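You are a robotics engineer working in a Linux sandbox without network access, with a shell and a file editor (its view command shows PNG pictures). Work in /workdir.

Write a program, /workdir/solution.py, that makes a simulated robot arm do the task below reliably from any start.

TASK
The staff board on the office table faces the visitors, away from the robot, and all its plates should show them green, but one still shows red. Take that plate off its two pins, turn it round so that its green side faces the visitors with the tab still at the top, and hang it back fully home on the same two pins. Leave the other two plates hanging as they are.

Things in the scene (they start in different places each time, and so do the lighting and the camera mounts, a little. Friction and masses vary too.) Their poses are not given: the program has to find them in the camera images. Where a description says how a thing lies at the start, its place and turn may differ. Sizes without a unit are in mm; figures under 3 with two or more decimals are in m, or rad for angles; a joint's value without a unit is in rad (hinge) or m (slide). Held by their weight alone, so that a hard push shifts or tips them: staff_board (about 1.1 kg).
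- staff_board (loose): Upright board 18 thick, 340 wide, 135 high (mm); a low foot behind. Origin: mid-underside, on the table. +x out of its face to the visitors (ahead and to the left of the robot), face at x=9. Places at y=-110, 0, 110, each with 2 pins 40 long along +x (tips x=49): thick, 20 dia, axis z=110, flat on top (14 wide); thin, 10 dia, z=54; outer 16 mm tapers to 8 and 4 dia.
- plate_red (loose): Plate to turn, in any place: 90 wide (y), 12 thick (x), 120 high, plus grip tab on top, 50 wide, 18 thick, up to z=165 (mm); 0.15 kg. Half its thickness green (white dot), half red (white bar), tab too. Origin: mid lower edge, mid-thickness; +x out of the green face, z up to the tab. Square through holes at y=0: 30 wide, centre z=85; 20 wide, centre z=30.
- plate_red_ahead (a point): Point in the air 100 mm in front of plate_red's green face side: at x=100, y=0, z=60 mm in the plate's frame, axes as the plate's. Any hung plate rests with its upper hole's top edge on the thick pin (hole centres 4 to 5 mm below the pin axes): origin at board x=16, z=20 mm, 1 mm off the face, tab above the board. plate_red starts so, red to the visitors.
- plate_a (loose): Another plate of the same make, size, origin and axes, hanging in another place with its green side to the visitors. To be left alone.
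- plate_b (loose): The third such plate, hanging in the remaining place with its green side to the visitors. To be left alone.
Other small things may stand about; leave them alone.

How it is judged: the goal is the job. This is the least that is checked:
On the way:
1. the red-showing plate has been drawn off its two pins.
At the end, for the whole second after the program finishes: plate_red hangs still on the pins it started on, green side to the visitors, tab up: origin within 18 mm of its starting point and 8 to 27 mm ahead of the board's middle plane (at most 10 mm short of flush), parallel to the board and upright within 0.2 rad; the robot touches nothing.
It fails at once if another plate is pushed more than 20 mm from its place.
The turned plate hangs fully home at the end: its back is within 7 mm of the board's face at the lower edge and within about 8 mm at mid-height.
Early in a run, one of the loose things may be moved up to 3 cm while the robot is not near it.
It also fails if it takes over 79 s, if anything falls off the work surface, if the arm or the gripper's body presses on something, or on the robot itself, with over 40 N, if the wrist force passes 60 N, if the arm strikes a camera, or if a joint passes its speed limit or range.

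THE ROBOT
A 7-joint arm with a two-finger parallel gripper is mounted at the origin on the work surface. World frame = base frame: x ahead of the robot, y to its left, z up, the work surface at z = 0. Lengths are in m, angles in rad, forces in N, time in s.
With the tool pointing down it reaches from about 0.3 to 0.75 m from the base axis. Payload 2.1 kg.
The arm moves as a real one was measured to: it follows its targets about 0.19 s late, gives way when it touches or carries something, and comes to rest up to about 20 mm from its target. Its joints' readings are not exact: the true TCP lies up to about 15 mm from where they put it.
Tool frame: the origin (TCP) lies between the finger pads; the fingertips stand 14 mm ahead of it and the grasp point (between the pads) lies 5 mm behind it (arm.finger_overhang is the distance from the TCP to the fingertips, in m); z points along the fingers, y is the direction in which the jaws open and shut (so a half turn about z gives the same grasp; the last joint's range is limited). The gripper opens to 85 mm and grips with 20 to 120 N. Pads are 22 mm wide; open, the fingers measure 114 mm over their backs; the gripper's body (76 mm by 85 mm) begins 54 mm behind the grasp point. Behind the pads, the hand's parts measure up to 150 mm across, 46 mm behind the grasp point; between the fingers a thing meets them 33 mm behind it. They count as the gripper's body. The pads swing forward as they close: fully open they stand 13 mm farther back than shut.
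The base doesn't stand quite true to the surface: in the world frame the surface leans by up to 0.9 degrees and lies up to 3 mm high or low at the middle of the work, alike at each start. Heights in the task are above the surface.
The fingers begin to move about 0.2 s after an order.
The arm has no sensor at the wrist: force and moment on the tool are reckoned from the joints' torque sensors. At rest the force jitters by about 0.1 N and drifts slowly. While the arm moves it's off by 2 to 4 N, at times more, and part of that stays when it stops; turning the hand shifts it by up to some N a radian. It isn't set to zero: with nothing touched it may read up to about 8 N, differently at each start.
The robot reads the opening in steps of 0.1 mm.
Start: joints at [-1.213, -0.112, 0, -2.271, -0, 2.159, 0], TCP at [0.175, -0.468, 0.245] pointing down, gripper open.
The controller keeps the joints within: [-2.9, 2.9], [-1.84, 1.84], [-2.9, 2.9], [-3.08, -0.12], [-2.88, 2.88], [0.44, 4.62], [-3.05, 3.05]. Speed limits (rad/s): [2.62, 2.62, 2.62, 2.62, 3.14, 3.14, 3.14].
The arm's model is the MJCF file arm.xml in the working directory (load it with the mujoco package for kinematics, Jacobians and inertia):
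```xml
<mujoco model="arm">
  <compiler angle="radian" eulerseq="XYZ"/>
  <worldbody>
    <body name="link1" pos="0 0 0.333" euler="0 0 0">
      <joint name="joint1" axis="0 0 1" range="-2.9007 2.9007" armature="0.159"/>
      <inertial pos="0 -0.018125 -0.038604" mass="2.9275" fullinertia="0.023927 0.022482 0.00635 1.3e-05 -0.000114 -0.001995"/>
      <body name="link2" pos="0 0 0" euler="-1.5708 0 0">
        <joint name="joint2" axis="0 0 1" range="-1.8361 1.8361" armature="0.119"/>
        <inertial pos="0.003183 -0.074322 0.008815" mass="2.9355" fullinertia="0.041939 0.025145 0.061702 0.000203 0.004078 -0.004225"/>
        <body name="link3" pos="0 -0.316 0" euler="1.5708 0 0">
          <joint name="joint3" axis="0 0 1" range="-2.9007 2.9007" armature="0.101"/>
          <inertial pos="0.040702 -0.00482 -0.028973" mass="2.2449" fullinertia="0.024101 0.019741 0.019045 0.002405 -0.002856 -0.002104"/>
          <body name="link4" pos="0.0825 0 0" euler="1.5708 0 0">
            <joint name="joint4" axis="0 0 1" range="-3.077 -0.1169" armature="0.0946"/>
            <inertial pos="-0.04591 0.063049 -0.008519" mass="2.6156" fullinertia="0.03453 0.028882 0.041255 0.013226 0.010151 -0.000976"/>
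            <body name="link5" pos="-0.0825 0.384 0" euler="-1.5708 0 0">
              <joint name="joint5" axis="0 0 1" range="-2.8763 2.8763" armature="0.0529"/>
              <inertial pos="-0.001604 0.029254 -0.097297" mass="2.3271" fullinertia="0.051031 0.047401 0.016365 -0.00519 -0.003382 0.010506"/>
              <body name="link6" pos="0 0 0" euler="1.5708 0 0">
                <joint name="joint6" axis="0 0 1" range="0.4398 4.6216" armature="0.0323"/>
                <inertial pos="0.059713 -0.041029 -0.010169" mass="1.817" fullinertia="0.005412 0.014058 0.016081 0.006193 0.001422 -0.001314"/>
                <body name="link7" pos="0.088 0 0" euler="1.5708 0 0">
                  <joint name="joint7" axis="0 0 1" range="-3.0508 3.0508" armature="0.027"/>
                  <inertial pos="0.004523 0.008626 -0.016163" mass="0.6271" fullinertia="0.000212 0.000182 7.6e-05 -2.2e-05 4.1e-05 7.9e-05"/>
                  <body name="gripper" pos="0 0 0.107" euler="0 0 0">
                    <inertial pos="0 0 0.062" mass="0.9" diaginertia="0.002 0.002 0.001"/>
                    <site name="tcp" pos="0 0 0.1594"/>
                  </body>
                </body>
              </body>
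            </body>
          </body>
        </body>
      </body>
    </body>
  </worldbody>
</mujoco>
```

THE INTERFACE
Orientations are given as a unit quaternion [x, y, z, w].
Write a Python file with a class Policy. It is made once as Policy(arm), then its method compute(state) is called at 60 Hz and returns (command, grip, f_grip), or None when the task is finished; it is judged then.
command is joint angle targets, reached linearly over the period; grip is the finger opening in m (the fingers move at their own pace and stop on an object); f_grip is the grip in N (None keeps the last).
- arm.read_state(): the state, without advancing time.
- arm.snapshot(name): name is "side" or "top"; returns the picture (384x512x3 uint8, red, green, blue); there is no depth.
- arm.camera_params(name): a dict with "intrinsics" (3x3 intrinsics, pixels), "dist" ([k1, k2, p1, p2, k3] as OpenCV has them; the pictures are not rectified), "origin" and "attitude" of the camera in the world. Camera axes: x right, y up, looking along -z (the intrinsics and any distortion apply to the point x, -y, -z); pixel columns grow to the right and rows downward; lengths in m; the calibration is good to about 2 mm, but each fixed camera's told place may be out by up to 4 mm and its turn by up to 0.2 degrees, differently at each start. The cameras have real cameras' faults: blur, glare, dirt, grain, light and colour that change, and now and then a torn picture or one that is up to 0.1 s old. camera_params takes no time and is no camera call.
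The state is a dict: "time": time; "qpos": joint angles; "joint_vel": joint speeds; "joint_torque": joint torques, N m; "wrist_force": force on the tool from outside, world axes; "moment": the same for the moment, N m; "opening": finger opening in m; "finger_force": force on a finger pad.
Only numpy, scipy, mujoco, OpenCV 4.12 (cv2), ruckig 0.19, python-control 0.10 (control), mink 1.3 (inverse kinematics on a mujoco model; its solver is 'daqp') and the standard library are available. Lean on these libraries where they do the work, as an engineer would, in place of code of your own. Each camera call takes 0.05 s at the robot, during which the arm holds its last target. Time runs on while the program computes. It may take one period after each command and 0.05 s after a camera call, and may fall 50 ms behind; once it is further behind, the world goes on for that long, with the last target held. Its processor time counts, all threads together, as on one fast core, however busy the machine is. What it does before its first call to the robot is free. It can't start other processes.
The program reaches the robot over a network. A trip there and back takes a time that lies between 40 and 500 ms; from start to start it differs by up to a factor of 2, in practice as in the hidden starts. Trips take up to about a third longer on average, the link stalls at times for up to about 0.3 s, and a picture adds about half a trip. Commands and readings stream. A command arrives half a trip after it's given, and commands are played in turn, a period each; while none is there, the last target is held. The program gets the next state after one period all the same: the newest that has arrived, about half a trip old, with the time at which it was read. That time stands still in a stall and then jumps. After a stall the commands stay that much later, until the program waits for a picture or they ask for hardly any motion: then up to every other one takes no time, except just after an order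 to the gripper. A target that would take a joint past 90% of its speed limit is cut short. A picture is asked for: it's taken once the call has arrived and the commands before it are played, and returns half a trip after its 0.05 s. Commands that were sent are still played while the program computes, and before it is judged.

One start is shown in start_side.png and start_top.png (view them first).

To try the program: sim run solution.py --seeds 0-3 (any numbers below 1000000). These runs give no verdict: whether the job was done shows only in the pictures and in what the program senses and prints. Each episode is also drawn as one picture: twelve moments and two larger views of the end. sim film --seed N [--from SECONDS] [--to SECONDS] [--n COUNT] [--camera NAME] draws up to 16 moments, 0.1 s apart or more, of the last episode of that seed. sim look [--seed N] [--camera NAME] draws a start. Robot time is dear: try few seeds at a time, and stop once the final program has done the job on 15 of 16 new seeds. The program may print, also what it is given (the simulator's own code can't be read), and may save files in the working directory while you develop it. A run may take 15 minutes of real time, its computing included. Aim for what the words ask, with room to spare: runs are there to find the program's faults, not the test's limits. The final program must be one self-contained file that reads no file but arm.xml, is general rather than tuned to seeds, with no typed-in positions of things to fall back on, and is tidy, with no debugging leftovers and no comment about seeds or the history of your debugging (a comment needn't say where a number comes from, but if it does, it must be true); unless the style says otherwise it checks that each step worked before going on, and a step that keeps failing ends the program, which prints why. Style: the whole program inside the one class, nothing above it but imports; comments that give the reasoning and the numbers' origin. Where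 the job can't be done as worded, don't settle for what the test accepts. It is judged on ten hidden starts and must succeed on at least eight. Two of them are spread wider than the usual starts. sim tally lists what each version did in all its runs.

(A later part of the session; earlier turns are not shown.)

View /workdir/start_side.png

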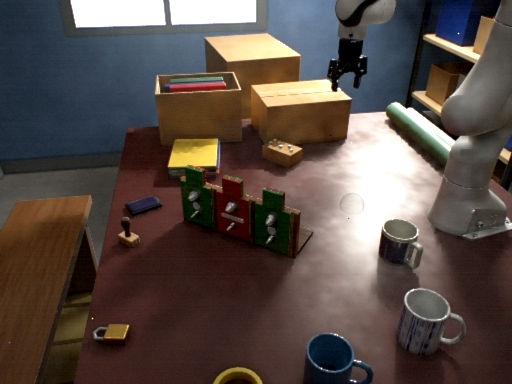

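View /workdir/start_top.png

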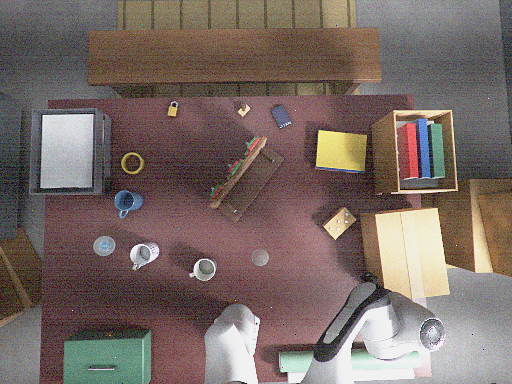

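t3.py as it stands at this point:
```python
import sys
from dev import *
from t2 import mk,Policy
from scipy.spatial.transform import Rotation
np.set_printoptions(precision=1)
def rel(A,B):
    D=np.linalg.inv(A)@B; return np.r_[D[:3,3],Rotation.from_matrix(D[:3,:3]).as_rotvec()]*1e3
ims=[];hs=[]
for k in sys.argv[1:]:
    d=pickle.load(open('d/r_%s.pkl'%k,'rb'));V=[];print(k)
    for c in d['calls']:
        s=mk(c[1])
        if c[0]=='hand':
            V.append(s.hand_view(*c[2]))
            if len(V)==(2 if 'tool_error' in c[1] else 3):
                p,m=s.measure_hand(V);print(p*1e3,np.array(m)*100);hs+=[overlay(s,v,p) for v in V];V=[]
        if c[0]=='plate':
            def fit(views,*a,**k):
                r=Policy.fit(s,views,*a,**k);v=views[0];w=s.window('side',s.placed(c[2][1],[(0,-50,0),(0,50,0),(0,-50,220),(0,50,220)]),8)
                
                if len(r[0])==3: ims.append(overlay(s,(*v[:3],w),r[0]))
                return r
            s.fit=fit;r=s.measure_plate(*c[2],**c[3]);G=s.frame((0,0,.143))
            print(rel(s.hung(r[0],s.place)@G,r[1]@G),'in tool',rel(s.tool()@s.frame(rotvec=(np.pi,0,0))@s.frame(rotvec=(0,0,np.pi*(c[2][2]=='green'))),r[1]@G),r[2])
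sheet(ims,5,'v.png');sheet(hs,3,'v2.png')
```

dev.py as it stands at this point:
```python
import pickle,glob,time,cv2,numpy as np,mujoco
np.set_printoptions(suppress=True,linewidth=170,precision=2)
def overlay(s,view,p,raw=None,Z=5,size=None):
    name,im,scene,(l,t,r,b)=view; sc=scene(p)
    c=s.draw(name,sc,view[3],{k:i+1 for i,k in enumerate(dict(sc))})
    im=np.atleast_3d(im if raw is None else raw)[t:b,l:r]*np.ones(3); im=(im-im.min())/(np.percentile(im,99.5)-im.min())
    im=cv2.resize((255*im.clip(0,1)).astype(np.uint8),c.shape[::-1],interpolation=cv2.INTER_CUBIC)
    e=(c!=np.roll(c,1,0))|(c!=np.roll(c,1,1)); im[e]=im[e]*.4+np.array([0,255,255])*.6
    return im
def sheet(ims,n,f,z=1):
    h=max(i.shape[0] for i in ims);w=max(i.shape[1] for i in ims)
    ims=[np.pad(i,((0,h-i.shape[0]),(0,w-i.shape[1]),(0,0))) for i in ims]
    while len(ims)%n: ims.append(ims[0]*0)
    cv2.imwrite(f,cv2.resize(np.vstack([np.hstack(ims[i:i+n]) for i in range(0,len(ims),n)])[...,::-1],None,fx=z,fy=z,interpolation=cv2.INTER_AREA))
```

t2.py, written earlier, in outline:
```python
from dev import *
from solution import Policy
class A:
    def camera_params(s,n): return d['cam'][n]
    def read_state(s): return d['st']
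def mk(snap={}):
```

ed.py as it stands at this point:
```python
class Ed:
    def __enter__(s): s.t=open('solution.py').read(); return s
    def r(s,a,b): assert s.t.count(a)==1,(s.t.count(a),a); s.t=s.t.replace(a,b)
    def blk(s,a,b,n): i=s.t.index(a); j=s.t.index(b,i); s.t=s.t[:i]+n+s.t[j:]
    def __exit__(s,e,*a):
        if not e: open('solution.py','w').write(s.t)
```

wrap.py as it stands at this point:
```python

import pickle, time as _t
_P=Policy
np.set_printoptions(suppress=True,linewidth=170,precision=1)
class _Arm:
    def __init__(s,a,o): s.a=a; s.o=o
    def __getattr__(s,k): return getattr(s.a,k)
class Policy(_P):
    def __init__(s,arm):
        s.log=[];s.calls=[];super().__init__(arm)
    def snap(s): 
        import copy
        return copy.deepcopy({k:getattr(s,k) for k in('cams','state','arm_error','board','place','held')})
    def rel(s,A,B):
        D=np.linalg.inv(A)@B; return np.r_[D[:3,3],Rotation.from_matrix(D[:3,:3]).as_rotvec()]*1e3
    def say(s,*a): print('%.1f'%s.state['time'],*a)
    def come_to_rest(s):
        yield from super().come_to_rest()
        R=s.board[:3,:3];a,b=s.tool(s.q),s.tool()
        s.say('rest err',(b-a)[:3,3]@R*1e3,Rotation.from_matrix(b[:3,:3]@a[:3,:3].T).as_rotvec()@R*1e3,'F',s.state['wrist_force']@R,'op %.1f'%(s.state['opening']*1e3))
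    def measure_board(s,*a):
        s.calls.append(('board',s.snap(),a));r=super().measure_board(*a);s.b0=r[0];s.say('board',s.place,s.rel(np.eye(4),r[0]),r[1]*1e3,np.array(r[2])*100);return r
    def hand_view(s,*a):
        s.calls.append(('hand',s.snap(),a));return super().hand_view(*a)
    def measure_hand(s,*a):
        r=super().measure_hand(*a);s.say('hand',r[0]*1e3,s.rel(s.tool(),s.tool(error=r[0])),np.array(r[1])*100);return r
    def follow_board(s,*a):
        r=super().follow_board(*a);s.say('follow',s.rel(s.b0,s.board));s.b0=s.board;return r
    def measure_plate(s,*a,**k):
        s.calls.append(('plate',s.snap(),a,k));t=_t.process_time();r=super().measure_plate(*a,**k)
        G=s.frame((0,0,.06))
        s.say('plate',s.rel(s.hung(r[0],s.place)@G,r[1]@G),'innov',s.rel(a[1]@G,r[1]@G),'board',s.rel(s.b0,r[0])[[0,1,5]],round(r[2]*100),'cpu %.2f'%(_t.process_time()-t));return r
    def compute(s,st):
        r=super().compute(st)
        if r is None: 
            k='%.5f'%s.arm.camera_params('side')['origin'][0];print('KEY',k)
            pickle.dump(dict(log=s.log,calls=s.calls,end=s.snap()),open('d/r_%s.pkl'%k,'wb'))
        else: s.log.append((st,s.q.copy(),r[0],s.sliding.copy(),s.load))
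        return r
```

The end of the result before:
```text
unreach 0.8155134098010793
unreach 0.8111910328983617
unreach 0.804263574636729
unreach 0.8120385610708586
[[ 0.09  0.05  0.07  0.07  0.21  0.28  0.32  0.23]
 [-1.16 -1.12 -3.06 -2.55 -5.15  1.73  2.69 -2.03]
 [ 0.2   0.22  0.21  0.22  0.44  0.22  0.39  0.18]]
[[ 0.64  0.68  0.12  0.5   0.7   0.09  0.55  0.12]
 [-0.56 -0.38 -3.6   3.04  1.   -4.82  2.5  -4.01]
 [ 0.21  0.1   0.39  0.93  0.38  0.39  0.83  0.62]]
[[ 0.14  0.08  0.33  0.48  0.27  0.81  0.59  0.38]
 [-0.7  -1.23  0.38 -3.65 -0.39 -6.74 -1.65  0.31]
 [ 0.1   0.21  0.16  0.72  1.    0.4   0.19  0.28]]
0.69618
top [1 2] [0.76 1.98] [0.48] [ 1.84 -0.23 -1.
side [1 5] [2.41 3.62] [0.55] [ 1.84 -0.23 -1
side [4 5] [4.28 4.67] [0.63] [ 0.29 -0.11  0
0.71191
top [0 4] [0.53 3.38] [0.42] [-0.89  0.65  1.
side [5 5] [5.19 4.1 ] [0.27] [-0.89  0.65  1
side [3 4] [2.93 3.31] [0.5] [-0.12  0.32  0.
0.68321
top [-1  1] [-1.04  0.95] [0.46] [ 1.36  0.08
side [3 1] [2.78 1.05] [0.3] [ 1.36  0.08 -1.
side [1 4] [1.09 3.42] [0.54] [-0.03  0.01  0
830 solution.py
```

```bash
cd /workdir; sed -i "s/'place','held'/'place','held','board_match'/" wrap.py; cat solution.py wrap.py > devsol.py; sim run devsol.py --seeds 1,9,11,21 > o.txt; grep -v "rest err" o.txt; python t3.py $(grep KEY o.txt | awk '{print $2}') >/dev/null; python -c "
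import cv2
for f in('v.png','v2.png'): cv2.imwrite(f,cv2.resize(cv2.imread(f),None,fx=.6,fy=.6,interpolation=cv2.INTER_AREA))"; grep -n "def " solution.py | awk '{print $3}' | cut -d'(' -f1 | sort | uniq -d
```

View /workdir/v2.png

```text
seed 1: ran (43.0 s, 2.89 s of it while the program computed)
  peaks (forces smoothed over 0.04 s; joint_speed as a share of its limit): {'wrist_N': 3.57, 'joint_speed': 0.58}
  printed:
    1.1 board 1 [ 460.8  131.8    0.    15.5  -10.2 1229.2] [ 4.3 -3.8  2.8] [75.9 77.7]
    2.2 follow [-0.   0.   0.  -0.   0.  -0.6]
    9.1 hand [ -3.8   2.6  -5.   -6.6   3.8   3.9  -8.6  19.3 -13.1] [ -2.1 -11.6  11.7  29.2  -2.7  14.9] [33.9 67.6 50.5]
    10.0 follow [-0.1 -0.   0.   0.  -0.  -0.3]
    14.7 plate [-0.2  0.5  0.3 11.7  1.  -0.8] innov [-0.2  0.5  0.2 11.7  1.  -0.3] board [ 0.  -0.1  0.5] 73 cpu 0.16
    25.0 plate [81.6  1.5 61.   8.6 -6.7 -2. ] innov [ 18.1   2.   -0.2   4.3 -13.4  -2. ] board [ 0.  -0.1  0.2] 72 cpu 0.42
    27.9 plate [47.1 -0.2  2.7  3.8  2.9 -1.6] innov [-0.5 -0.1  0.  -0.4 -1.5 -0.2] board [-0.1 -0.1  0.5] 68 cpu 0.14
    32.8 plate [ 6.1 -0.1  4.5  4.3  5.6 -1.9] innov [-0.4 -0.3  0.1  0.7  2.1 -0.3] board [-0.  -0.1  1.2] 77 cpu 0.15
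    41.2 plate [ -0.9   0.2   0.1   5.2   5.4 -10.3] innov [-0.6  0.2  0.1  5.2  5.4 -9.9] board [ 0.2 -0.1  1.7] 77 cpu 0.34
    Done: the plate hangs green side out, 0.1 mm off the board.
    KEY 0.69618
seed 9: ran (43.18 s, 3.07 s of it while the program computed)
  peaks (forces smoothed over 0.04 s; joint_speed as a share of its limit): {'wrist_N': 3.46, 'joint_speed': 0.58}
  printed:
    1.2 board 1 [ 475.6    9.6    0.     6.8    9.2 1158.4] [-2.   2.6 -2.8] [76.2 82. ]
    2.3 follow [-0.  -0.   0.  -0.  -0.   0.1]
    9.1 hand [ 2.8  0.4  0.5 -4.6 17.3 -1.5 -4.7 14.4  2.4] [-0.6 -0.4  9.8 22.9  2.  14.9] [26.2 67.3 38.5]
    9.9 follow [ 0.  -0.   0.   0.   0.  -0.8]
    14.6 plate [-0.1 -0.2 -0.6 -4.   1.9  0.3] innov [-0.2 -0.3 -0.6 -4.   1.8 -0. ] board [-0.2 -0.1 -0.4] 79 cpu 0.13
    25.0 plate [76.   4.8 60.4 21.1  9.9  0.4] innov [12.   4.3 -0.3 14.1  5.  -0.3] board [-0.2 -0.2 -0.5] 79 cpu 0.42
    27.8 plate [47.1 -0.8  1.7  0.8  4.5 -0.6] innov [-0.4 -1.2 -0.2 -5.1  0.4  0.2] board [-0.2 -0.2 -0.7] 79 cpu 0.18
    32.7 plate [ 7.3 -0.2  3.5 -0.4  4.5 -0.1] innov [ 0.7 -0.9 -0.4 -4.8 -0.   0.1] board [-0.3 -0.2 -0.5] 80 cpu 0.20
    41.1 plate [ -0.7  -0.4  -0.5 -16.2   3.4  15.9] innov [ -0.7  -0.3  -0.5 -16.2   3.4  17.8] board [-0.2 -0.2  1.3] 76 cpu 0.57
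    Done: the plate hangs green side out, 0.3 mm off the board.
    KEY 0.71016
seed 11: ran (44.9 s, 2.67 s of it while the program computed)
  peaks (forces smoothed over 0.04 s; joint_speed as a share of its limit): {'wrist_N': 3.23, 'joint_speed': 0.58}
  printed:
    1.7 board 2 [ 564.6 -127.7    0.     5.6    2.7  861.7] [ 9.5 -1.9  0.8] [87.4 80.2]
    2.9 follow [-0.  -0.1  0.   0.  -0.  -1.7]
    10.3 hand [ -3.2   0.9  -0.7  -1.2  -4.3  -1.8 -17.3  15.6  -1.2] [-4.8 -9.6  6.3 18.8  2.  12.6] [34.7 66.1 32.1]
    11.2 follow [ 0.1  0.   0.  -0.   0.  -0.2]
    16.1 plate [-0.1 -0.  -0.2  3.3  1.2 -0.1] innov [-0.2 -0.  -0.3  3.3  1.3 -0.1] board [-0.1  0.  -0. ] 76 cpu 0.12
    26.6 plate [70.3  4.6 61.  26.9 12.2 -2.2] innov [ 5.7  4.9 -0.7 22.4  7.3 -0.3] board [-0.1  0.1  1.5] 82 cpu 0.52
    29.6 plate [46.6 -0.7  2.4  1.2  4.5  0.2] innov [-1.2 -0.9 -0.5 -2.6  0.5 -0.3] board [-0.2 -0.1  0.2] 82 cpu 0.21
    34.6 plate [ 7.2 -0.9  4.6  0.9  2.4  0.4] innov [ 0.6 -1.  -0.1 -1.6 -2.  -0.1] board [-0.1 -0.  -0.3] 78 cpu 0.15
    43.2 plate [-0.9  0.  -0.8 -1.  -0.7  9.2] innov [-1.3 -0.  -0.8 -1.  -0.7 11.1] board [-0.2 -0.1  1.7] 81 cpu 0.16
    Done: the plate hangs green side out, 0.1 mm off the board.
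    KEY 0.70272
seed 21: ran (43.64 s, 3.08 s of it while the program computed)
  peaks (forces smoothed over 0.04 s; joint_speed as a share of its limit): {'wrist_N': 3.26, 'joint_speed': 0.58}
  printed:
    1.2 board 2 [663.4  50.5   0.   10.6   4.3 879.3] [-5.6 -0.4  0.6] [74.8 72. ]
    2.3 follow [-0.1 -0.   0.   0.  -0.  -1.4]
    9.5 hand [-0.8  2.  -0.3  3.9 16.3 -3.2  5.3 22.1 -4.7] [ 3.  -5.9  8.2 23.8 -1.2 11.1] [36.3 63.6 36.6]
    10.3 follow [ 0.   0.1  0.   0.  -0.  -0.8]
    15.0 plate [-0.2  0.7 -0.1  9.5  0.8  1. ] innov [-0.2  0.7 -0.1  9.5  0.8  0.2] board [-0.1 -0.  -0.8] 63 cpu 0.17
    25.5 plate [68.7  2.8 61.  36.7 22.9 -2.4] innov [ 4.7  4.9 -0.9 35.8 17.1  0.6] board [-0.1  1.1  1.9] 79 cpu 0.78
    28.7 plate [47.4 -0.3  2.5 -0.1  0.6  0.3] innov [-0.3 -0.  -0.  -2.4 -4.2  0.3] board [-0.  1.  1.] 65 cpu 0.17
    33.5 plate [ 6.8 -0.   4.4  1.3  3.   1.9] innov [ 0.4  0.1 -0.   0.1 -2.1  0.1] board [-0.   0.7 -1.1] 58 cpu 0.15
    42.0 plate [-1.5  0.4 -0.1  0.2 -0.1 10.7] innov [-1.3  0.4 -0.1  0.2 -0.1 11.2] board [ 0.2  0.6 -0.6] 73 cpu 0.19
    Done: the plate hangs green side out, 0.0 mm off the board.
    KEY 0.68993
seed 1 drawn, picture: /workdir/pics/film_15_1.png
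seed 9 drawn, picture: /workdir/pics/film_15_9.png
seed 11 drawn, picture: /workdir/pics/film_15_11.png
seed 21 drawn, picture: /workdir/pics/film_15_21.png
4 run
```

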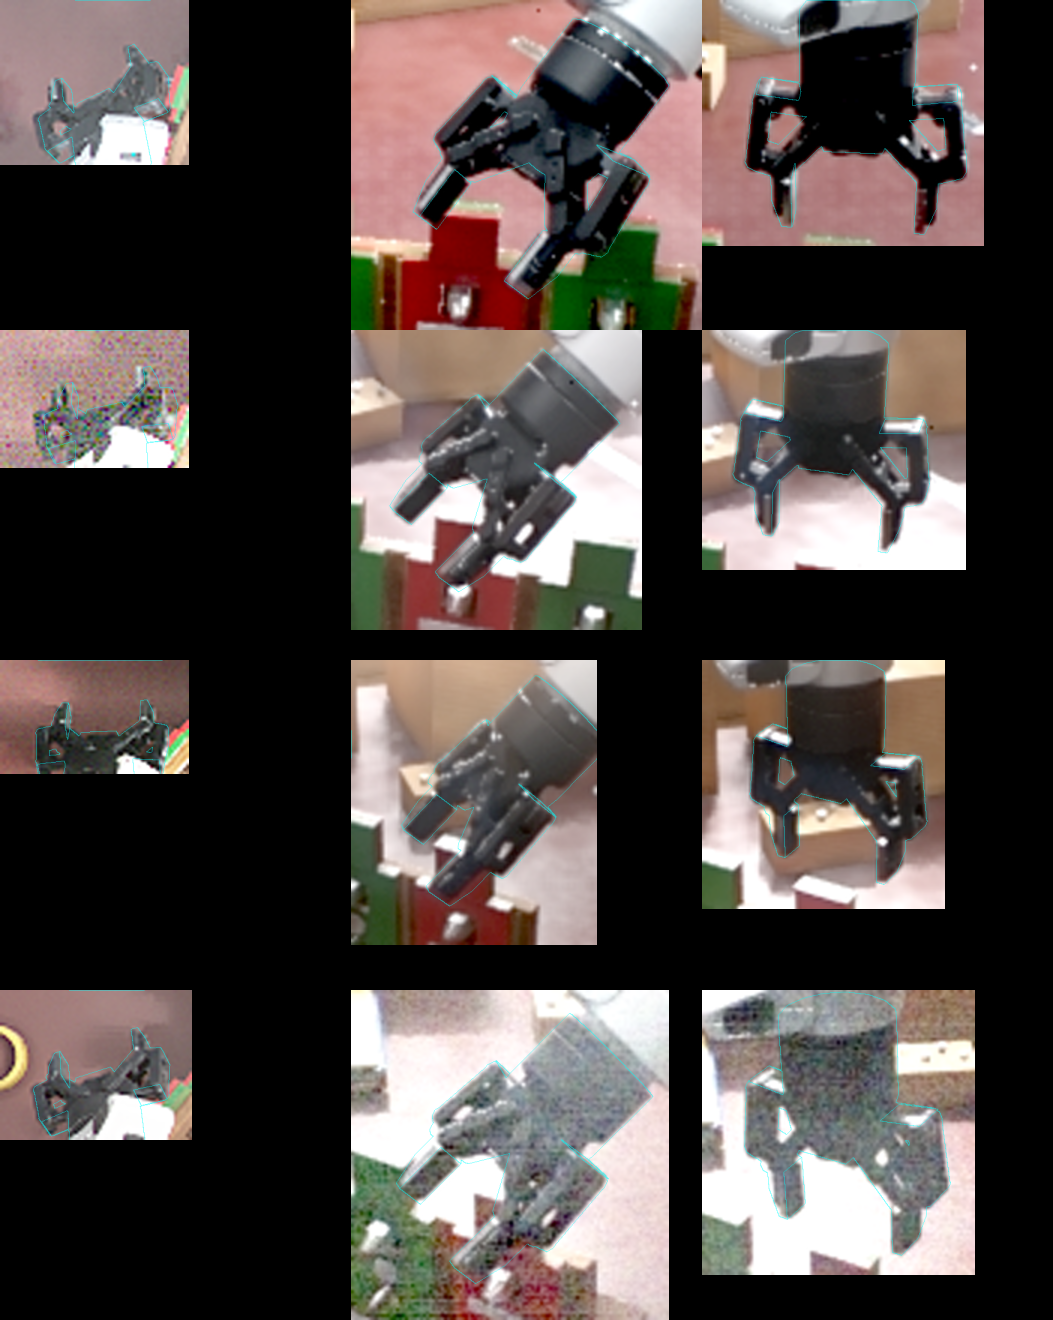

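```bash
cd /workdir; cat > t6.py <<'E'
from dev import *
from t2 import mk,Policy
import sys
np.set_printoptions(precision=1)
for k in sys.argv[1:]:
    d=pickle.load(open('d/r_%s.pkl'%k,'rb'));print(k);R=[]
    for c in d['calls'][1:8]:
        s=mk(c[1]);B=s.board[:3,:3];e0=s.arm_error;t0=s.tool()[:3,3];s.arm_error=np.zeros(9);t0=t0-s.tool()[:3,3]
        v=s.hand_view(*c[2]) if c[0]=='hand' else s.hand_view('side',c[2][0]['side'])
        v3=(v[0],v[1],lambda p:v[2](np.r_[p,np.zeros(6)]),v[3]);A=s.image_slopes(v[0],s.tool()[:3,3])
        st=np.linalg.pinv(A)@s.search(v3,np.zeros(3),8,'hand') if c[0]=='hand' else t0
        p,m=s.fit([v3],st,st,[.003]*3,[.001]*3,10);R.append((A,A@p))
        x=np.linalg.lstsq(np.vstack([R[0][0],A]),np.r_[R[0][1],A@p],rcond=1e-3)[0]
        print('  ',c[0],v[0],A@p,round(m[0],2),'tri(board axes)',x@B*1e3,'q',np.round(s.state['qpos'],2).tolist())
E
python t6.py 0.69618 0.71016 0.70272 0.68993 0.71191 0.68321
```

```text
0.69618
   hand top [1.  2.2] 0.39 tri(board axes) [-5.6  6.  -1.3] q [0.43, -0.07, 0.01, -2.8, -0.0, 3.59, 0.01]
   hand side [1.9 4.4] 0.51 tri(board axes) [ -2.3   4.6 -11.5] q [0.43, -0.07, 0.01, -2.8, -0.0, 3.59, 0.01]
   hand side [4.5 4.7] 0.63 tri(board axes) [ -2.4   8.9 -12.4] q [0.29, -0.11, 0.0, -2.35, 0.02, 2.24, -0.95]
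   plate side [4.5 4.5] 0.6 tri(board axes) [ -2.4   9.  -12.6] q [0.29, -0.02, 0.0, -2.38, 0.0, 2.38, -0.96]
   plate side [5.  5.6] 0.58 tri(board axes) [ -2.1   9.2 -13.7] q [0.33, 0.0, 0.05, -2.17, 0.01, 2.19, 2.28]
   plate side [4.7 4.6] 0.58 tri(board axes) [ -2.4   9.1 -12.7] q [0.31, 0.03, 0.03, -2.3, -0.01, 2.34, 2.24]
   plate side [4.4 4.6] 0.62 tri(board axes) [ -2.3   9.  -12.8] q [0.28, -0.04, -0.01, -2.38, -0.01, 2.36, 2.17]
0.71016
   hand top [1.6 0.7] 0.29 tri(board axes) [-5.9  0.  -1.3] q [0.2, -0.1, 0.01, -2.78, -0.01, 3.48, 0.01]
   hand side [-1.7  2. ] 0.43 tri(board axes) [-3.7 -2.9 -8.3] q [0.2, -0.1, 0.01, -2.78, -0.01, 3.48, 0.01]
   hand side [-0.7  3.7] 0.64 tri(board axes) [ -3.3  -0.9 -12.1] q [0.03, -0.11, 0.01, -2.34, 0.0, 2.22, -1.11]
   plate side [-0.3  3. ] 0.61 tri(board axes) [ -3.6  -0.5 -11. ] q [0.04, -0.04, 0.01, -2.41, -0.01, 2.37, -1.11]
   plate side [-0.3  3.9] 0.6 tri(board axes) [ -3.4  -0.3 -12.2] q [0.1, -0.05, 0.07, -2.24, -0.01, 2.19, 2.14]
   plate side [-0.1  3.1] 0.59 tri(board axes) [ -3.6  -0.2 -11. ] q [0.07, -0.01, 0.05, -2.36, -0.02, 2.37, 2.1]
   plate side [-0.3  3.1] 0.63 tri(board axes) [ -3.6  -0.4 -11.2] q [0.04, -0.06, 0.01, -2.42, -0.02, 2.38, 2.03]
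0.70272
   hand top [1.2 3. ] 0.33 tri(board axes) [-9.7  5.3 -1.4] q [0.04, -0.11, 0.01, -2.76, -0.01, 3.43, 0.01]
   hand side [4.5 0.9] 0.29 tri(board axes) [-9.4  6.  -5.7] q [0.04, -0.11, 0.01, -2.76, -0.01, 3.43, 0.01]
   hand side [3.8 2.2] 0.63 tri(board axes) [-8.8  5.7 -8.8] q [-0.11, -0.08, 0.01, -2.31, 0.0, 2.22, -0.96]
   plate side [4.  2.2] 0.55 tri(board axes) [-8.9  6.2 -9.3] q [-0.1, 0.02, 0.01, -2.34, -0.01, 2.36, -0.96]
   plate side [4.4 2.8] 0.53 tri(board axes) [ -8.8   6.1 -10.3] q [-0.05, 0.03, 0.06, -2.14, -0.01, 2.18, 2.28]
   plate side [4.3 2.1] 0.48 tri(board axes) [-9.   6.3 -9. ] q [-0.07, 0.07, 0.04, -2.27, -0.02, 2.36, 2.26]
   plate side [4.2 2.1] 0.58 tri(board axes) [-9.   6.3 -9.1] q [-0.1, -0.0, 0.01, -2.35, -0.02, 2.37, 2.19]
0.68993
   hand top [0.8 0.7] 0.37 tri(board axes) [-3.4  0.1 -1.1] q [0.3, 0.26, 0.01, -2.4, 0.01, 3.57, -0.01]
   hand side [-0.9  4.3] 0.36 tri(board axes) [  0.7  -1.4 -10.4] q [0.3, 0.26, 0.01, -2.4, 0.01, 3.57, -0.01]
   hand side [1.2 4.6] 0.6 tri(board axes) [ -0.8   1.8 -11.3] q [0.21, 0.23, -0.0, -1.91, 0.01, 2.13, -0.67]
   plate side [1.2 4. ] 0.46 tri(board axes) [ -1.    1.6 -10.6] q [0.22, 0.28, -0.0, -1.97, -0.01, 2.26, -0.67]
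   plate side [0.9 5.8] 0.43 tri(board axes) [  0.1   1.2 -13.3] q [0.26, 0.37, 0.01, -1.67, -0.01, 2.04, 2.53]
   plate side [1.  4.7] 0.42 tri(board axes) [ -0.5   1.4 -11.8] q [0.25, 0.35, 0.01, -1.86, -0.02, 2.25, 2.52]
   plate side [1.2 4.4] 0.5 tri(board axes) [ -0.8   1.7 -11.3] q [0.22, 0.26, -0.01, -1.99, -0.02, 2.28, 2.48]
0.71191
   hand top [0.5 3.4] 0.41 tri(board axes) [-8.8  7.6 -2.8] q [-0.89, 0.65, 1.18, -2.25, 0.79, 3.82, -1.09]
   hand side [5.  4.2] 0.27 tri(board axes) [ -7.    7.2 -12.4] q [-0.89, 0.65, 1.18, -2.25, 0.79, 3.82, -1.09]
   hand side [2.9 3.3] 0.51 tri(board axes) [ -6.    5.  -10.6] q [-0.12, 0.32, 0.02, -1.78, 0.01, 2.1, -0.99]
   plate side [3.1 3.3] 0.39 tri(board axes) [ -6.2   5.4 -11.2] q [-0.12, 0.39, 0.02, -1.8, 0.0, 2.2, -0.99]
   plate side [3.3 3.9] 0.43 tri(board axes) [ -5.7   4.9 -11.6] q [-0.06, 0.44, 0.04, -1.55, -0.01, 2.0, 2.23]
   plate side [3.3 3.3] 0.36 tri(board axes) [ -6.1   5.3 -10.9] q [-0.06, 0.44, 0.02, -1.71, -0.05, 2.19, 2.25]
   plate side [3.2 3.2] 0.38 tri(board axes) [ -6.3   5.4 -10.8] q [-0.1, 0.38, 0.01, -1.8, -0.04, 2.22, 2.19]
0.68321
   hand top [-1.   0.9] 0.46 tri(board axes) [0.9 4.6 0.2] q [1.36, 0.08, -1.19, -2.23, 2.83, 3.18, -2.74]
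   hand side [2.8 1. ] 0.3 tri(board axes) [ 0.2  6.3 -0.6] q [1.36, 0.08, -1.19, -2.23, 2.83, 3.18, -2.74]
   hand side [1.1 3.4] 0.55 tri(board axes) [ 2.3  4.4 -7. ] q [-0.03, 0.01, 0.01, -2.19, 0.01, 2.2, -0.97]
   plate side [0.9 3.3] 0.58 tri(board axes) [ 2.4  4.2 -6.9] q [-0.03, 0.09, 0.01, -2.24, -0.01, 2.34, -0.98]
   plate side [1.1 4.4] 0.48 tri(board axes) [ 2.7  4.5 -9. ] q [0.02, 0.11, 0.05, -2.04, -0.02, 2.16, 2.26]
   plate side [1.2 3.6] 0.51 tri(board axes) [ 2.4  4.5 -7.4] q [0.01, 0.16, 0.04, -2.15, -0.02, 2.33, 2.24]
   plate side [1.1 3.4] 0.58 tri(board axes) [ 2.4  4.4 -7.1] q [-0.03, 0.09, 0.01, -2.24, -0.0, 2.35, 2.17]
```

```bash
cd /workdir; python - <<'E'
from ed import Ed
with Ed() as e:
    e.r('''        yield from self.grasp("red")
''','''        # The board may have been moved while the arm was still away from it.
        self.follow_board("red")
        yield from self.feel_tab()
        yield from self.grasp("red")
''')
    e.r('''            # The board may have been moved while the arm was away.
            self.follow_board(colour)
''','')
    e.r('''self.HOVER) @ turned)
        raise''','''self.HOVER) @ turned)
            self.follow_board(colour)
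        raise''')
    e.r("    def grasp(self",'''    def feel_tab(self):
        """Rests the fingertips on the tab to learn the hand's true height.

        The readings' error changes by several mm between the tipped hand and the upright one,
        and the side camera misses the part of that along its line of sight. That line slopes,
        so the height tells where on it the hand is.
        """
        contact = 0.165 + self.arm.finger_overhang - self.GRASP_HEIGHT
        yield from self.move(self.grasp_pose(0, 0, self.HOVER), rest=False)
        self.grip = 0.02
        yield from self.pause(0.5)
        # The arm gives way at under 1 N per mm, so aiming a little too low is a light touch.
        for depth in (0.007, 0.012, 0.017):
            yield from self.move(self.grasp_pose(0, 0, contact - depth), 0.025)
            tcp = self.tool()[:3, 3]
            too_high = 1e-3 * self.local_mm(self.at(), tcp)[2] - self.GRASP_HEIGHT - contact
            if too_high + depth > 0.0015:
                sight = self.cams["side"]["origin"] - tcp
                self.arm_error[:3] -= too_high * sight / sight[2]
                yield from self.rise(too_high + depth + 0.006)
                yield from self.open_fingers()
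                return
        raise self.Stop("the fingertips don't meet the tab where the cameras put it")

    def grasp(self''')
    e.r("        yield from self.move(self.frame((0, 0, self.HOVER + 0.03)) @ self.tool(self.q), rest=False)\n","        yield from self.rise(self.HOVER + 0.03)\n")
    e.r("    def carry(",'''    def rise(self, height):
        yield from self.move(self.frame((0, 0, height)) @ self.tool(self.q), rest=False)

    def carry(''')
    e.r("self.search(alone, none, 7)","self.search(alone, none, 8)")
    e.r('-70 if name == "top"','-55 if name == "top"')
    e.r("0.09 + 0.03 * attempt","0.11 + 0.025 * attempt")
    e.r("HAND_MATCH = 0.22       # the hand's drawing is rougher; good fits give 0.35 to 0.7","HAND_MATCH = 0.2        # the hand's drawing is rougher; good fits give 0.25 to 0.7")
    e.r("good fits give 0.6 to 0.9","good fits give 0.55 to 0.9")
E
cat >> wrap.py <<'E'
    def feel_tab(s):
        a=s.arm_error.copy();yield from super().feel_tab();s.say('feel',(s.arm_error-a)[:3]@s.board[:3,:3]*1e3)
E
python t2.py; cat solution.py wrap.py > devsol.py; sim run devsol.py --seeds 1,2,9 > o.txt; cat o.txt
```

```text
unreach 0.8155134098010793
unreach 0.8111910328983617
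unreach 0.804263574636729
unreach 0.8120385610708586
seed 1: ran (47.53 s, 2.75 s of it while the program computed)
  peaks (forces smoothed over 0.04 s; joint_speed as a share of its limit): {'wrist_N': 3.68, 'joint_speed': 0.58}
  printed:
    1.1 board 1 [ 460.8  131.8    0.    15.5  -10.2 1229.2] [ 4.3 -3.8  2.8] [75.9 77.7]
    2.2 follow [-0.   0.   0.  -0.   0.  -0.6]
    5.4 rest err [ 2.4  5.3 -6.9] [12.8  7.9  7.5] F [3.1 4.8 2.7] op 85.0
    8.9 rest err [-1.5 -1.9 -0.6] [2.3 4.3 0.2] F [ 6.2  5.5 -0.3] op 85.0
    9.2 hand [ -3.2   0.2  -7.   -1.1   0.3   3.9  -7.3  20.6 -15.2] [ -1.6 -11.6  11.6  27.7  -0.4  10. ] [39.6 67.8 48.7]
    10.1 follow [-0.  -0.   0.  -0.  -0.  -0.4]
    13.6 rest err [-0.3 -1.2  4.1] [ 0.6  2.1 -0.3] F [5.6 5.9 3. ] op 20.0
    14.9 feel [4.3 0.2 2.9]
    17.3 rest err [-1.  -0.9 -1.8] [3.1 5.1 0.1] F [ 5.9  5.7 -0.2] op 85.0
    19.4 plate [-0.2  0.7  0.3 13.6  0.8 -1.3] innov [-0.1  0.7  0.3 13.6  0.8 -0.4] board [ 0.  -0.1  0.8] 73 cpu 0.16
    20.9 rest err [-0.8 -0.3  0.2] [1.7 2.4 0.5] F [ 4.9  4.8 -3. ] op 49.4
    23.6 rest err [-0.1 -0.6 -0.4] [1.9 2.5 0.9] F [ 6.2  5.4 -1.9] op 49.4
    29.5 rest err [-0.9 -0.9 -3.7] [ 4.3  6.5 -0.4] F [-3.7  1.4 -2.4] op 49.4
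    29.8 plate [70.9  0.4 61.1  4.   8.5 -0.6] innov [ 7.3  0.9 -0.2 -0.2  2.  -0.5] board [ 0.  -0.1  0.5] 67 cpu 0.37
    32.3 rest err [-1.3 -0.6 -1.9] [ 3.4  5.6 -0.4] F [-4.1  2.2 -2.4] op 49.4
    32.6 plate [47.4  0.6  2.5 12.3 -3.4 -0.9] innov [ 0.1  0.9  0.   8.9 -9.  -0.5] board [-0.1 -0.1  0.6] 71 cpu 0.16
    34.9 rest err [-1.1 -0.1 -0. ] [ 3.4  3.7 -0.9] F [-4.7  1.8 -1.9] op 49.4
    37.2 rest err [-1.2 -0.1  0. ] [ 3.3  3.9 -0.6] F [-4.7  0.9 -2.8] op 49.4
    37.5 plate [ 6.1  0.   4.5  0.8  5.6 -2.4] innov [-0.4 -0.2  0.1 -2.6  1.7 -0.9] board [-0.1 -0.1  1.6] 73 cpu 0.11
    40.4 rest err [ 0.9 -0.1  0.6] [2.1 0.5 0.9] F [-4.7  2.3  0.1] op 49.4
    45.2 rest err [-0.5 -0.1 -3.2] [  9.   -3.1 -11.6] F [-2.7  9.2 -1. ] op 85.0
    45.8 plate [-0.7  0.2 -0.1 -0.2  3.7 -4.6] innov [-0.4  0.2 -0.1 -0.2  3.7 -4.1] board [ 0.2 -0.1  2. ] 77 cpu 0.19
    Done: the plate hangs green side out, 0.3 mm off the board.
    KEY 0.69618
seed 2: ran (49.96 s, 2.78 s of it while the program computed)
  peaks (forces smoothed over 0.04 s; joint_speed as a share of its limit): {'wrist_N': 3.15, 'joint_speed': 0.58}
  printed:
    1.7 board 0 [ 510.8 -125.6    0.     2.3    0.2  883.6] [ 3.   1.9 -3.7] [88.3 79.2]
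    2.8 follow [-0.  -0.1  0.   0.  -0.  -0.7]
    5.5 rest err [ 3.9  2.9 -9.6] [11.5  5.3  5.2] F [ 0.3  2.5 -2.5] op 85.0
    9.8 rest err [-0.2 -0.5 -0.4] [2.5 1.6 3. ] F [-0.1  2.9 -2.8] op 85.0
    10.2 hand [-0.2 -6.2 -0.2  5.9 12.4  2.1 -5.6  5.2  7.7] [ 0.  -0.1  9.9 11.7  1.2 -5.2] [49.9 63.1 28.4]
    11.1 follow [ 0.1 -0.   0.   0.  -0.  -1.2]
    14.5 rest err [ 0.  -0.3  4.2] [0.2 1.5 0.7] F [ 0.6  2.8 -1.8] op 20.0
    16.0 feel [4.5 3.1 2.8]
    18.5 rest err [-0.3  0.1 -1.3] [3.2 2.4 0.9] F [ 1.   3.3 -1.7] op 85.0
    20.8 plate [ 0.4  0.7 -0.9 21.9  0.   0.7] innov [ 0.2  0.6 -1.  21.9  0.  -0.1] board [-0.2 -0.  -0.8] 76 cpu 0.14
    22.3 rest err [-0.2  0.1  0.4] [2.7 2.3 0.6] F [-0.1  1.6 -5.5] op 49.4
    25.1 rest err [0.1 0.2 0.5] [1.  1.8 1.4] F [-1.3  2.1 -4.8] op 49.4
    31.1 rest err [-0.7 -0.4 -3.2] [ 3.3  4.5 -0. ] F [-2.8 -0.4 -5.1] op 49.4
    31.5 plate [67.9  3.4 61.3 47.2  1.6 -8.3] innov [ 5.1  3.9 -0.5 43.9 -2.7 -0.8] board [ 0.2 -0.3  6.5] 77 cpu 0.30
    34.0 rest err [-0.7  0.4 -1.3] [ 3.9  3.2 -0.6] F [-3.5 -0.5 -4.4] op 49.4
    34.4 plate [47.4  0.5  2.7 -1.7  1.3 -0.9] innov [-0.8 -0.3 -0.5 -5.5 -1.8 -0.9] board [ 0.  -0.3  6. ] 74 cpu 0.12
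    36.6 rest err [-0.6 -0.3 -0.1] [ 2.7  3.9 -0. ] F [-2.7  1.  -5.7] op 49.4
    38.9 rest err [-0.7 -0.2 -0.1] [ 3.3  4.  -0. ] F [-1.6  0.7 -4.9] op 49.4
    39.4 plate [ 7.2 -0.1  4.   8.5  7.1  1.3] innov [ 0.1 -0.1 -0.4  5.2  3.  -0.3] board [ 0.1 -0.2  4.4] 72 cpu 0.12
    42.4 rest err [-0.5  0.9 -1.8] [6.3 3.3 0.9] F [-2.7  0.6 -4.3] op 49.4
    46.9 rest err [-3.   4.4  0. ] [ 2.5 -1.5  3.3] F [-3.7  2.5 -4.8] op 85.0
    47.8 plate [ 0.8  2.6 -1.1  5.   0.5 -1.7] innov [ 0.3  2.5 -1.1  5.   0.5 -3.6] board [-0.2 -0.2  2.5] 82 cpu 0.52
    Done: the plate hangs green side out, 1.8 mm off the board.
    KEY 0.69191
seed 9: ran (47.41 s, 2.82 s of it while the program computed)
  peaks (forces smoothed over 0.04 s; joint_speed as a share of its limit): {'wrist_N': 3.48, 'joint_speed': 0.58}
  printed:
    1.2 board 1 [ 475.6    9.6    0.     6.8    9.2 1158.4] [-2.   2.6 -2.8] [76.2 82. ]
    2.3 follow [-0.  -0.   0.  -0.  -0.   0.1]
    5.3 rest err [ 3.5  5.1 -6.9] [13.5  5.6  7.2] F [ 1.2  6.1 -0.7] op 85.0
    8.8 rest err [-1.1 -1.7 -0.9] [3.2 4.2 0.9] F [ 0.7  7.3 -2.2] op 85.0
    9.1 hand [ 1.7 -7.2 -2.7  0.5 16.7  0.4 -2.1 24.7 -0.6] [-3.3 -0.1 11.7 26.2  9.1 14.2] [23.  66.5 45.4]
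    9.9 follow [ 0.  -0.  -0.   0.  -0.  -0.9]
    13.3 rest err [ 0.8 -0.6  2.9] [1.2 1.8 1. ] F [-0.8  7.8  2. ] op 20.0
    14.7 feel [6.6 1.  4.2]
    17.1 rest err [-1.4 -1.1 -1.9] [ 4.4  3.  -0.7] F [-1.   7.  -1.9] op 85.0
    19.2 plate [-0.  -0.3 -0.5 -1.2  1.4  0.5] innov [-0.2 -0.4 -0.6 -1.2  1.5 -0.1] board [-0.2 -0.1 -0.6] 80 cpu 0.11
    20.6 rest err [-1.1 -1.7 -1.2] [2.5 3.3 0.5] F [-0.3  7.7 -4.6] op 49.4
    23.4 rest err [ 0.1 -0.4 -0.9] [2.5 2.2 1.2] F [-0.9  7.9 -4. ] op 49.4
    29.3 rest err [-0.7 -0.3 -4.2] [7.2 4.8 0.4] F [-3.7  1.2 -4.4] op 49.4
    29.6 plate [68.1  2.1 60.6  0.4 18.2  0.1] innov [ 4.2  1.8 -0.2 -6.7 13.4 -0.2] board [-0.2 -0.2 -0.4] 80 cpu 0.26
    32.0 rest err [-1.2 -0.3 -2.6] [ 5.   5.2 -0.2] F [-4.7  2.3 -3.5] op 49.4
    32.3 plate [47.3 -0.3  1.9  4.2  8.6  0.1] innov [-0.  -0.4  0.  -0.8  3.5  0. ] board [-0.2 -0.2 -0.7] 78 cpu 0.11
    34.5 rest err [-1.2  0.1 -0.5] [4.  4.5 0.1] F [-4.1  1.8 -4.7] op 49.4
    36.8 rest err [-1.2  0.2 -0.5] [4.1 4.4 0. ] F [-3.2  2.3 -3.5] op 49.4
    37.2 plate [ 7.3 -0.   3.7  1.   6.4 -0.8] innov [ 0.9 -0.5 -0.3 -3.2  2.  -0.1] board [-0.1 -0.2  0.2] 79 cpu 0.13
    40.2 rest err [ 1.   0.2 -0.4] [3.9 0.1 1.6] F [-3.9  2.  -1.4] op 49.4
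    44.8 rest err [-2.9  2.5 -3.9] [ 10.1  -4.3 -19.5] F [-5.2  5.  -2.5] op 85.0
    45.4 plate [ -0.3  -0.4  -0.4 -10.5   5.5   6. ] innov [ -0.5  -0.4  -0.4 -10.5   5.5   7.3] board [-0.2 -0.2  1.4] 76 cpu 0.42
    Done: the plate hangs green side out, 0.7 mm off the board.
    KEY 0.71016
seed 1 drawn, picture: /workdir/pics/film_18_1.png
seed 2 drawn, picture: /workdir/pics/film_18_2.png
seed 9 drawn, picture: /workdir/pics/film_18_9.png
3 run
```

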